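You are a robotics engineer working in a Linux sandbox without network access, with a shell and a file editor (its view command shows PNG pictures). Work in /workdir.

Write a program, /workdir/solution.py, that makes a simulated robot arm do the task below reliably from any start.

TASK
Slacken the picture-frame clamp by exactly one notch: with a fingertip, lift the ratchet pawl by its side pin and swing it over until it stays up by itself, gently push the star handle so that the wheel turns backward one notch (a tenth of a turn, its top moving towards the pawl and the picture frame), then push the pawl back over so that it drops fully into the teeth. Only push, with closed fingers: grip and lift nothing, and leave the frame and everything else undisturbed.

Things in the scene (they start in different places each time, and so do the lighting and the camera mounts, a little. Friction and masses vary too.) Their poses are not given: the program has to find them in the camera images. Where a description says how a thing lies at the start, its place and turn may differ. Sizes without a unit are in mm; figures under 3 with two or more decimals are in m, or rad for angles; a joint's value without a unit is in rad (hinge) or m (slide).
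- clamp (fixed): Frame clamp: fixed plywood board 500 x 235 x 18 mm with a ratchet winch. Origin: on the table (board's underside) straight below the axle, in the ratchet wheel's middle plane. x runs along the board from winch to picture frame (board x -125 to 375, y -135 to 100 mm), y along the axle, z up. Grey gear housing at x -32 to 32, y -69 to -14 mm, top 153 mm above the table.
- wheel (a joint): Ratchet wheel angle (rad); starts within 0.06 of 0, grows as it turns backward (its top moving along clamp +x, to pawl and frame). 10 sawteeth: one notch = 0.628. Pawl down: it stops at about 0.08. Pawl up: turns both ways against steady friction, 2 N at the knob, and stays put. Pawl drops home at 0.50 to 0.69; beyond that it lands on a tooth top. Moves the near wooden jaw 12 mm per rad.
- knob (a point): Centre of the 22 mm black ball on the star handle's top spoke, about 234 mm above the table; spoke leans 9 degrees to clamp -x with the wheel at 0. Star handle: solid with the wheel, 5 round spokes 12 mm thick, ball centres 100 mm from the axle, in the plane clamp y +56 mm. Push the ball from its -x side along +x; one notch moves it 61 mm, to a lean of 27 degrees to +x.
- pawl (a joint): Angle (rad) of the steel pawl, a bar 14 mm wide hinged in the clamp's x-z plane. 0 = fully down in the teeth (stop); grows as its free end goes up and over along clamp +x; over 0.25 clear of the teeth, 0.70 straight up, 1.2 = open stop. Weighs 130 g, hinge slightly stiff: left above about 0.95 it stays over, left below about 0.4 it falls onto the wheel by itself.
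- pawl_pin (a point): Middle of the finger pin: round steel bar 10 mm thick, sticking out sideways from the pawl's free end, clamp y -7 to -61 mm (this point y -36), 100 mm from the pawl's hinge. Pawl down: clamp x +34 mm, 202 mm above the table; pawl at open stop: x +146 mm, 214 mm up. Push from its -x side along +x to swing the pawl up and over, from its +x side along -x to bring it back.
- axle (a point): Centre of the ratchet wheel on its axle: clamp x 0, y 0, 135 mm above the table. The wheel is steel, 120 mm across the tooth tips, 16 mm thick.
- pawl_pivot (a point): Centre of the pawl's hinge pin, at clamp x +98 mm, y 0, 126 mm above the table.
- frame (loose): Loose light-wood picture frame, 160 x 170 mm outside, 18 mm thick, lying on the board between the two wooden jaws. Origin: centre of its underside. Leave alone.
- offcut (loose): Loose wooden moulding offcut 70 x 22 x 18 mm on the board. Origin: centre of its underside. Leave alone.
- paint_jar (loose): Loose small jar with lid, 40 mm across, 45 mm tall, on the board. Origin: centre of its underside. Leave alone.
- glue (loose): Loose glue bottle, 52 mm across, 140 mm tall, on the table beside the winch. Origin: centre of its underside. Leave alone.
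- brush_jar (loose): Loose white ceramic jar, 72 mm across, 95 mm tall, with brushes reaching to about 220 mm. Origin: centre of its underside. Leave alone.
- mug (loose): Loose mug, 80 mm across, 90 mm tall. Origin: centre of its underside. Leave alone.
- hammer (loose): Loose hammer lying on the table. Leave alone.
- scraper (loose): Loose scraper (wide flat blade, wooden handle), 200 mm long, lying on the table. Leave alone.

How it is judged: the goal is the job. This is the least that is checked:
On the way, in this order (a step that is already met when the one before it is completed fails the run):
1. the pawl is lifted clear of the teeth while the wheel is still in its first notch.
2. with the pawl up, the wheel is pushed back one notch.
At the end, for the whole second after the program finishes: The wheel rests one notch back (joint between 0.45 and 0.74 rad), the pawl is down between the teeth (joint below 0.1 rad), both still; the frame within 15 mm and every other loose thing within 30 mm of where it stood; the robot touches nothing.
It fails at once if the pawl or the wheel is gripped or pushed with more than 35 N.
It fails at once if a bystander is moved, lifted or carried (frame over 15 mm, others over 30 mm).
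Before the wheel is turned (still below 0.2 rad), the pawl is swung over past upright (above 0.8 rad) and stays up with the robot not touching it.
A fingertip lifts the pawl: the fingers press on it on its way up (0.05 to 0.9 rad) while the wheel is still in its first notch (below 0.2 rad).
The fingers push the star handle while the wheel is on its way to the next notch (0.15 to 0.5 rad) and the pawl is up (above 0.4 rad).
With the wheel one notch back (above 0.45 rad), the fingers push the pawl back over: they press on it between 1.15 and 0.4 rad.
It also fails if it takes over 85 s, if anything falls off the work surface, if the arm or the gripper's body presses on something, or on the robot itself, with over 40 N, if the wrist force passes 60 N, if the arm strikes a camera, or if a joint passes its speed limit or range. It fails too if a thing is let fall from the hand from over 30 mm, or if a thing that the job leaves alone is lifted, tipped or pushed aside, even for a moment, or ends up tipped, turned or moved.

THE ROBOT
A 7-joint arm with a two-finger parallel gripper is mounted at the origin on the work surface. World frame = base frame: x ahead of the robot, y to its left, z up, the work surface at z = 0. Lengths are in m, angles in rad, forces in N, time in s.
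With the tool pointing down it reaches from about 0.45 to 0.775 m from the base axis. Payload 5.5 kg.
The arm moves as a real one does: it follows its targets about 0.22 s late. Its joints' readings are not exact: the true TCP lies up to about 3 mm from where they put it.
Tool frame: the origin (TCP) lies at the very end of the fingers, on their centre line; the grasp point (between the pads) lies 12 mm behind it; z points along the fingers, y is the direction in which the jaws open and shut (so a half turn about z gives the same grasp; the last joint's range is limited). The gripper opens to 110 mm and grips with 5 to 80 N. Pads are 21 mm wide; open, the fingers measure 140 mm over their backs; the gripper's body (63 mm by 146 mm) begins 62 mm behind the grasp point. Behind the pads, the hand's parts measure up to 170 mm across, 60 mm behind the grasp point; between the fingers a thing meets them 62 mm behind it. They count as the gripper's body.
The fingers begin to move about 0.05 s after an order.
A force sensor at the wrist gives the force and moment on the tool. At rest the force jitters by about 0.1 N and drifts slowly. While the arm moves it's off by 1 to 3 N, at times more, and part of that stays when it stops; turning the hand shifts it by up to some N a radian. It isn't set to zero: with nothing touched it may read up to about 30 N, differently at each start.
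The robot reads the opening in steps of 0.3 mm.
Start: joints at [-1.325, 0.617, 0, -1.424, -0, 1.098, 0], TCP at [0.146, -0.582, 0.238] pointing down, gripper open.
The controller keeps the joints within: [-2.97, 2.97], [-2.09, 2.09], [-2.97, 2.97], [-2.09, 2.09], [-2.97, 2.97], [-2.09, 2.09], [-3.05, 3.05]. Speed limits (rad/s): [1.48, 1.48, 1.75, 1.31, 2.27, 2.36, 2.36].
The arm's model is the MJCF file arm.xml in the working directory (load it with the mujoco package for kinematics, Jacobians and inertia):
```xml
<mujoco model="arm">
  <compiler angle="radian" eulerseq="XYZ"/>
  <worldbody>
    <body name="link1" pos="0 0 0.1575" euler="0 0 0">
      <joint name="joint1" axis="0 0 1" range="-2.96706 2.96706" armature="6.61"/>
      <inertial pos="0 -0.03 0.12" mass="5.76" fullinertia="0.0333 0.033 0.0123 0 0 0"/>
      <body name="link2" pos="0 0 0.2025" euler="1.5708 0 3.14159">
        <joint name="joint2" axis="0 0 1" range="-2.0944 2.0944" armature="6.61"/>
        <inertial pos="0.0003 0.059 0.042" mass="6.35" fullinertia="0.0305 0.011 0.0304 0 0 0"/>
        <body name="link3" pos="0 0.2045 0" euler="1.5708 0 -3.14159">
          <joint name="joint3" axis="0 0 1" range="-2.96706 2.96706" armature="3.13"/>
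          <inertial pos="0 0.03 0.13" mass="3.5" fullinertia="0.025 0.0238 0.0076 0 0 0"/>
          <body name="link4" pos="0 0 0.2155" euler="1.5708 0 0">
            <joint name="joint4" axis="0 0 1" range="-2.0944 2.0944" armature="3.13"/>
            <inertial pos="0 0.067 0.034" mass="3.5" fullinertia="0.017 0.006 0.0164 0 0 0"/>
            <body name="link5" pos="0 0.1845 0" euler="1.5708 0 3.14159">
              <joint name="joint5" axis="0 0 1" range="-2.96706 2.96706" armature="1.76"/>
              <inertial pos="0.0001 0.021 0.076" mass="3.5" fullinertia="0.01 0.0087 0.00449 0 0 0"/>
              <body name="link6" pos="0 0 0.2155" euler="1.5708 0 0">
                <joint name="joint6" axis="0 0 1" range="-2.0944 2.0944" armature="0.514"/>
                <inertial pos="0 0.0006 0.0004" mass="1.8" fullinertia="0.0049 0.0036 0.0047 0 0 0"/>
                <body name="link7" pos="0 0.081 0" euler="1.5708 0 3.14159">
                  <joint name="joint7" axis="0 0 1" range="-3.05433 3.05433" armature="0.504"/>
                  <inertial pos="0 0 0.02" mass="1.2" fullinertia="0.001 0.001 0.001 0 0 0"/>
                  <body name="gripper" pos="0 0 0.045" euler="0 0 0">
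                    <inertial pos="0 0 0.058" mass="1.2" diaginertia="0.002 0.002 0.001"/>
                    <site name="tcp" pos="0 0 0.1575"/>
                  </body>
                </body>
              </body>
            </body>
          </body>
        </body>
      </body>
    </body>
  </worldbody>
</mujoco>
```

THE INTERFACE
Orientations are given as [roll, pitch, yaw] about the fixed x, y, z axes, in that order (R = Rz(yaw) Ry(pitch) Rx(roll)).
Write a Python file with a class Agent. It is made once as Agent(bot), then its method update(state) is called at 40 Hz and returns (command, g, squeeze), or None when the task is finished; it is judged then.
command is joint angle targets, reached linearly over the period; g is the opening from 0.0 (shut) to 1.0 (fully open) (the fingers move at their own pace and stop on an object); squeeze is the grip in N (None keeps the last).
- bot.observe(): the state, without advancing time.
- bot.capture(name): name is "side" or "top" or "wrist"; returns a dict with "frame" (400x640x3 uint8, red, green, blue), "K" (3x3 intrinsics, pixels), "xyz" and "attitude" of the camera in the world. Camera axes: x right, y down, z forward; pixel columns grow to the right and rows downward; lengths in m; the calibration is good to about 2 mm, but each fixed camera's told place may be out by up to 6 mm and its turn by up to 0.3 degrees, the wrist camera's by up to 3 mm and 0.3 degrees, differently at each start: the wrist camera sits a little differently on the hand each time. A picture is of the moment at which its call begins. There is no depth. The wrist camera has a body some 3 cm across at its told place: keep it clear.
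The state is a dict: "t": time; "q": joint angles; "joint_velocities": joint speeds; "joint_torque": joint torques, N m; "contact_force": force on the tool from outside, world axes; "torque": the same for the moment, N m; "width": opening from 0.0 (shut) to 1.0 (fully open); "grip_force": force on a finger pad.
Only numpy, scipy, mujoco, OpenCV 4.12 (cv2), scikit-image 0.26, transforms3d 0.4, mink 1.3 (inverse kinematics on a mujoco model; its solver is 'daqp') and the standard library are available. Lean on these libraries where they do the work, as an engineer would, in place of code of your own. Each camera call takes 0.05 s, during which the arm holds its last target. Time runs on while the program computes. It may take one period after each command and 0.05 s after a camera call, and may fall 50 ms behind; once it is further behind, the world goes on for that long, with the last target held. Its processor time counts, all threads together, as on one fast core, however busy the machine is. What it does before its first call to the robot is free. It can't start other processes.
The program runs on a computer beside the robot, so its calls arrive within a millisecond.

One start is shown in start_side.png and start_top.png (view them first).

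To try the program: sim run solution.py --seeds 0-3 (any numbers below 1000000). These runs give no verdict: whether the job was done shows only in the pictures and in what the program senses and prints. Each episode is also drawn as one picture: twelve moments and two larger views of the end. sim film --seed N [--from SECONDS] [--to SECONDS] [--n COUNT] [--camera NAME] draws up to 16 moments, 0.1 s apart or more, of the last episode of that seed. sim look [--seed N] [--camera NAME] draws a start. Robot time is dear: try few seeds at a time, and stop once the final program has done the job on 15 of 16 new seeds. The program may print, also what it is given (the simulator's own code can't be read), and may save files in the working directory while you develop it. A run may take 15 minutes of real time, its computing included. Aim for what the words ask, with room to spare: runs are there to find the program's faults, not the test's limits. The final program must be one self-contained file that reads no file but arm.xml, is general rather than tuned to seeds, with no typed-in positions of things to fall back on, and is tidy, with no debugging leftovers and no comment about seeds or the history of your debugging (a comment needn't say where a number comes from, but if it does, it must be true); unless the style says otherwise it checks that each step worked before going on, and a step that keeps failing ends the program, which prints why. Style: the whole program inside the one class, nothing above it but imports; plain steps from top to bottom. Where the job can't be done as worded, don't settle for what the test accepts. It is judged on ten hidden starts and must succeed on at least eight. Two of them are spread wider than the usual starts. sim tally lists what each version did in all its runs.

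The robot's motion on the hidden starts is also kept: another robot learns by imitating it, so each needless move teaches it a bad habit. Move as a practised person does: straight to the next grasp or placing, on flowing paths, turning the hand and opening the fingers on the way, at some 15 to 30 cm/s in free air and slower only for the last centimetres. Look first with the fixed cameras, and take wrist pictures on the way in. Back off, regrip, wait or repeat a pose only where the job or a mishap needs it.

View /workdir/start_side.png

View /workdir/start_top.png

```bash
cd /workdir; ls -la; sim --help; sim run --help; sim look --help; sim film --help; nproc; python -V
```

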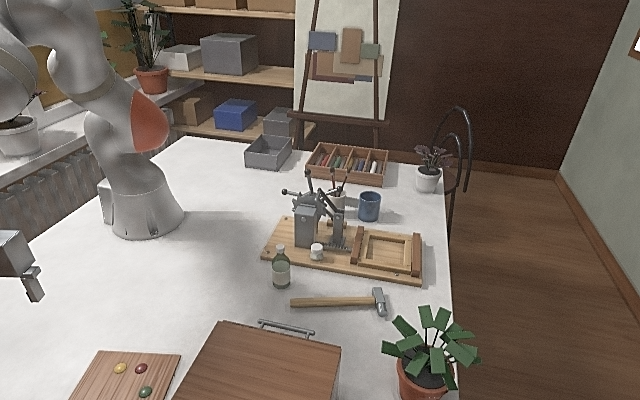

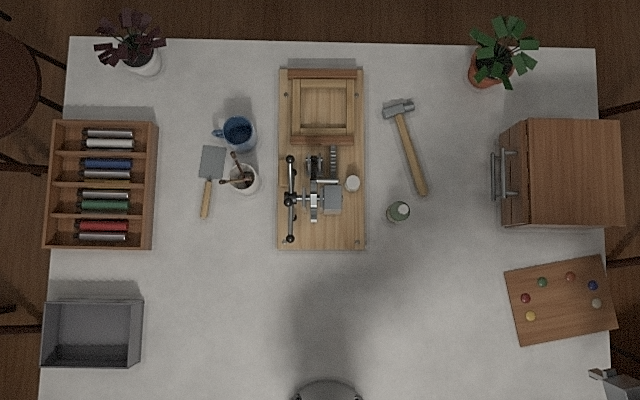

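```text
total 796
drwxr-xr-x  3 agent agent   4096 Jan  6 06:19 .
drwxr-xr-x 23 root  root    4096 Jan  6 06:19 ..
-rw-r--r--  1 agent agent   2241 Jan  1  1970 arm.xml
drwxr-xr-x  2 agent agent   4096 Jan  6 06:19 pics
-rw-r--r--  1 agent agent 401400 Jan  1  1970 start_side.png
-rw-r--r--  1 agent agent 394349 Jan  1  1970 start_top.png
usage: sim [-h] {run,look,film,tally} ...

positional arguments:
  {run,look,film,tally}

options:
  -h, --help            show this help message and exit
usage: sim run [-h] [--seeds SEEDS] [--film] program

positional arguments:
  program

options:
  -h, --help     show this help message and exit
  --seeds SEEDS
  --film
usage: sim look [-h] [--seed SEED] [--camera CAMERA]

options:
  -h, --help       show this help message and exit
  --seed SEED
  --camera CAMERA
usage: sim film [-h] [--seed SEED] [--from START] [--to STOP] [--n N]
                [--camera CAMERA]

options:
  -h, --help       show this help message and exit
  --seed SEED
  --from START
  --to STOP
  --n N
  --camera CAMERA
4
Python 3.13.15
```

```bash
cd /workdir; for s in 1 2 3; do sim look --seed $s; done; sim look --seed 1 --camera wrist; ls pics; sim tally
```

```text
picture: /workdir/pics/look_1.png
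picture: /workdir/pics/look_2.png
picture: /workdir/pics/look_3.png
picture: /workdir/pics/look_4.png
look_1.png
look_2.png
look_3.png
look_4.png
no runs yet
```

View /workdir/pics/look_1.png

View /workdir/pics/look_2.png

View /workdir/pics/look_3.png

View /workdir/pics/look_4.png

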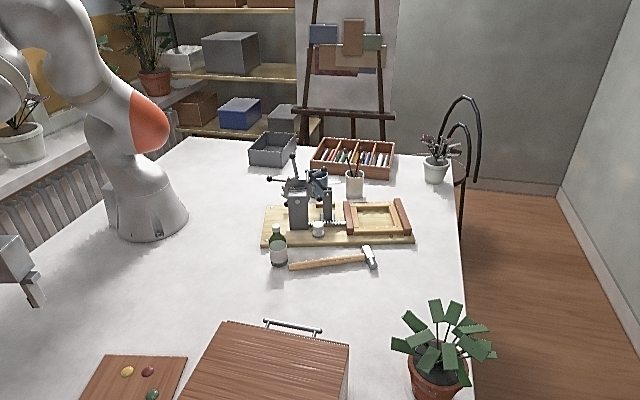

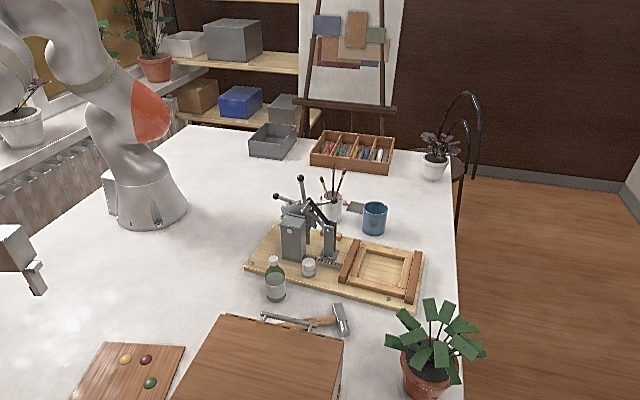

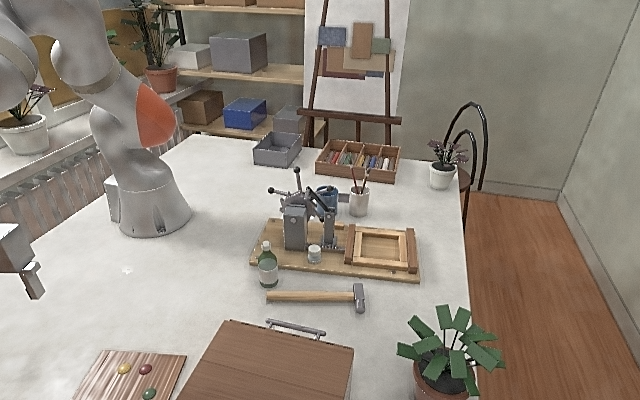

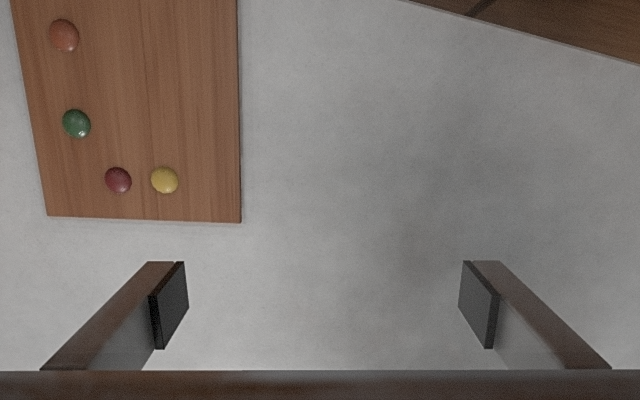

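```bash
cd /workdir; mkdir -p data dev; cat > dev/grab.py <<'E'
import numpy as np, pickle, os, time
class Agent:
    def __init__(s, bot):
        d={n:bot.capture(n) for n in ("top","side","wrist")}
        d['state']=bot.observe()
        pickle.dump(d,open('/workdir/data/g_%d.pkl'%time.time_ns(),'wb'))
        for n in ("top","side","wrist"): print(n,np.round(d[n]['K'],1).tolist(),np.round(d[n]['xyz'],4),np.round(d[n]['attitude'],4))
        print(d['state'])
    def update(s,st): return None
E
time sim run dev/grab.py --seeds 0-1; ls data pics
```

```text
seed 0: ran (1.45 s)
  peaks (forces smoothed over 0.04 s; joint_speed as a share of its limit): {'wrist_N': 0.03, 'joint_speed': 0.0}
  printed:
    top [[481.5, 0.0, 326.3], [0.0, 481.5, 193.8], [0.0, 0.0, 1.0]] [ 4.6680e-01 -1.2000e-03  1.2856e+00] [-3.0194e+00 -1.9000e-03 -1.5781e+00]
    side [[376.1, 0.0, 316.5], [0.0, 376.1, 203.7], [0.0, 0.0, 1.0]] [ 0.8561 -0.9341  0.7562] [-2.129  -0.0089  0.2668]
    wrist [[379.2, 0.0, 319.6], [0.0, 379.2, 203.6], [0.0, 0.0, 1.0]] [ 0.1671 -0.6524  0.3749] [ 2.8503e+00  3.0000e-04 -2.8953e+00]
    {'t': 0.15, 'q': array([-1.32500103e+00,  6.17300080e-01,  1.82002928e-06, -1.42439821e+00,
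           -9.28289659e-07,  1.09830150e+00,  2.38099706e-06]), 'joint_velocities': array([-1.49862964e-03, -4.60438761e-05,  5.47294585e-04, -6.06294974e-04,
            1.78937061e-03,  2.46658850e-03, -9.98908822e-04]), 'joint_torque': array([ 5.57145317e-03, -6.03273589e+01, -4.91699935e-01,  2.47755360e+01,
           -6.36714689e-01, -1.74665096e-02, -2.53144231e-02]), 'contact_force': array([ 2.51809531,  4.55484952, -7.56712509]), 'torque': array([ 0.15299869, -0.16352976, -0.04549659]), 'grip_force': 0.0, 'width': 0.9988235294117647}
seed 1: ran (1.45 s)
  peaks (forces smoothed over 0.04 s; joint_speed as a share of its limit): {'wrist_N': 0.03, 'joint_speed': 0.0}
  printed:
    top [[481.5, 0.0, 326.3], [0.0, 481.5, 193.8], [0.0, 0.0, 1.0]] [0.4493 0.0094 1.3067] [-3.0103  0.0034 -1.5908]
    side [[376.1, 0.0, 316.5], [0.0, 376.1, 203.7], [0.0, 0.0, 1.0]] [ 0.8557 -0.9198  0.7707] [-2.143   0.0238  0.2474]
    wrist [[379.2, 0.0, 319.6], [0.0, 379.2, 203.6], [0.0, 0.0, 1.0]] [ 0.1671 -0.6524  0.3749] [ 2.8503e+00  3.0000e-04 -2.8953e+00]
    {'t': 0.15, 'q': array([-1.32500026e+00,  6.17300396e-01, -1.28694471e-07, -1.42439783e+00,
           -3.33987541e-06,  1.09829842e+00,  2.27280254e-07]), 'joint_velocities': array([-0.00041062, -0.00168112, -0.00104891,  0.00071083, -0.00122416,
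            0.00090564,  0.00070875]), 'joint_torque': array([ 6.76432714e-03, -6.03189954e+01, -4.63199444e-01,  2.47464376e+01,
           -6.19589063e-01, -1.74473253e-02, -4.38494390e-03]), 'contact_force': array([ 0.62642193, -4.53750994, -1.93774838]), 'torque': array([-0.05883968,  0.00053383, -0.01869381]), 'grip_force': 0.0, 'width': 0.9988235294117647}
2 run
data:
g_1799216449021104300.pkl
g_1799216449944361617.pkl

pics:
look_1.png
look_2.png
look_3.png
look_4.png

real	0m7.707s
user	0m0.046s
sys	0m0.019s
```

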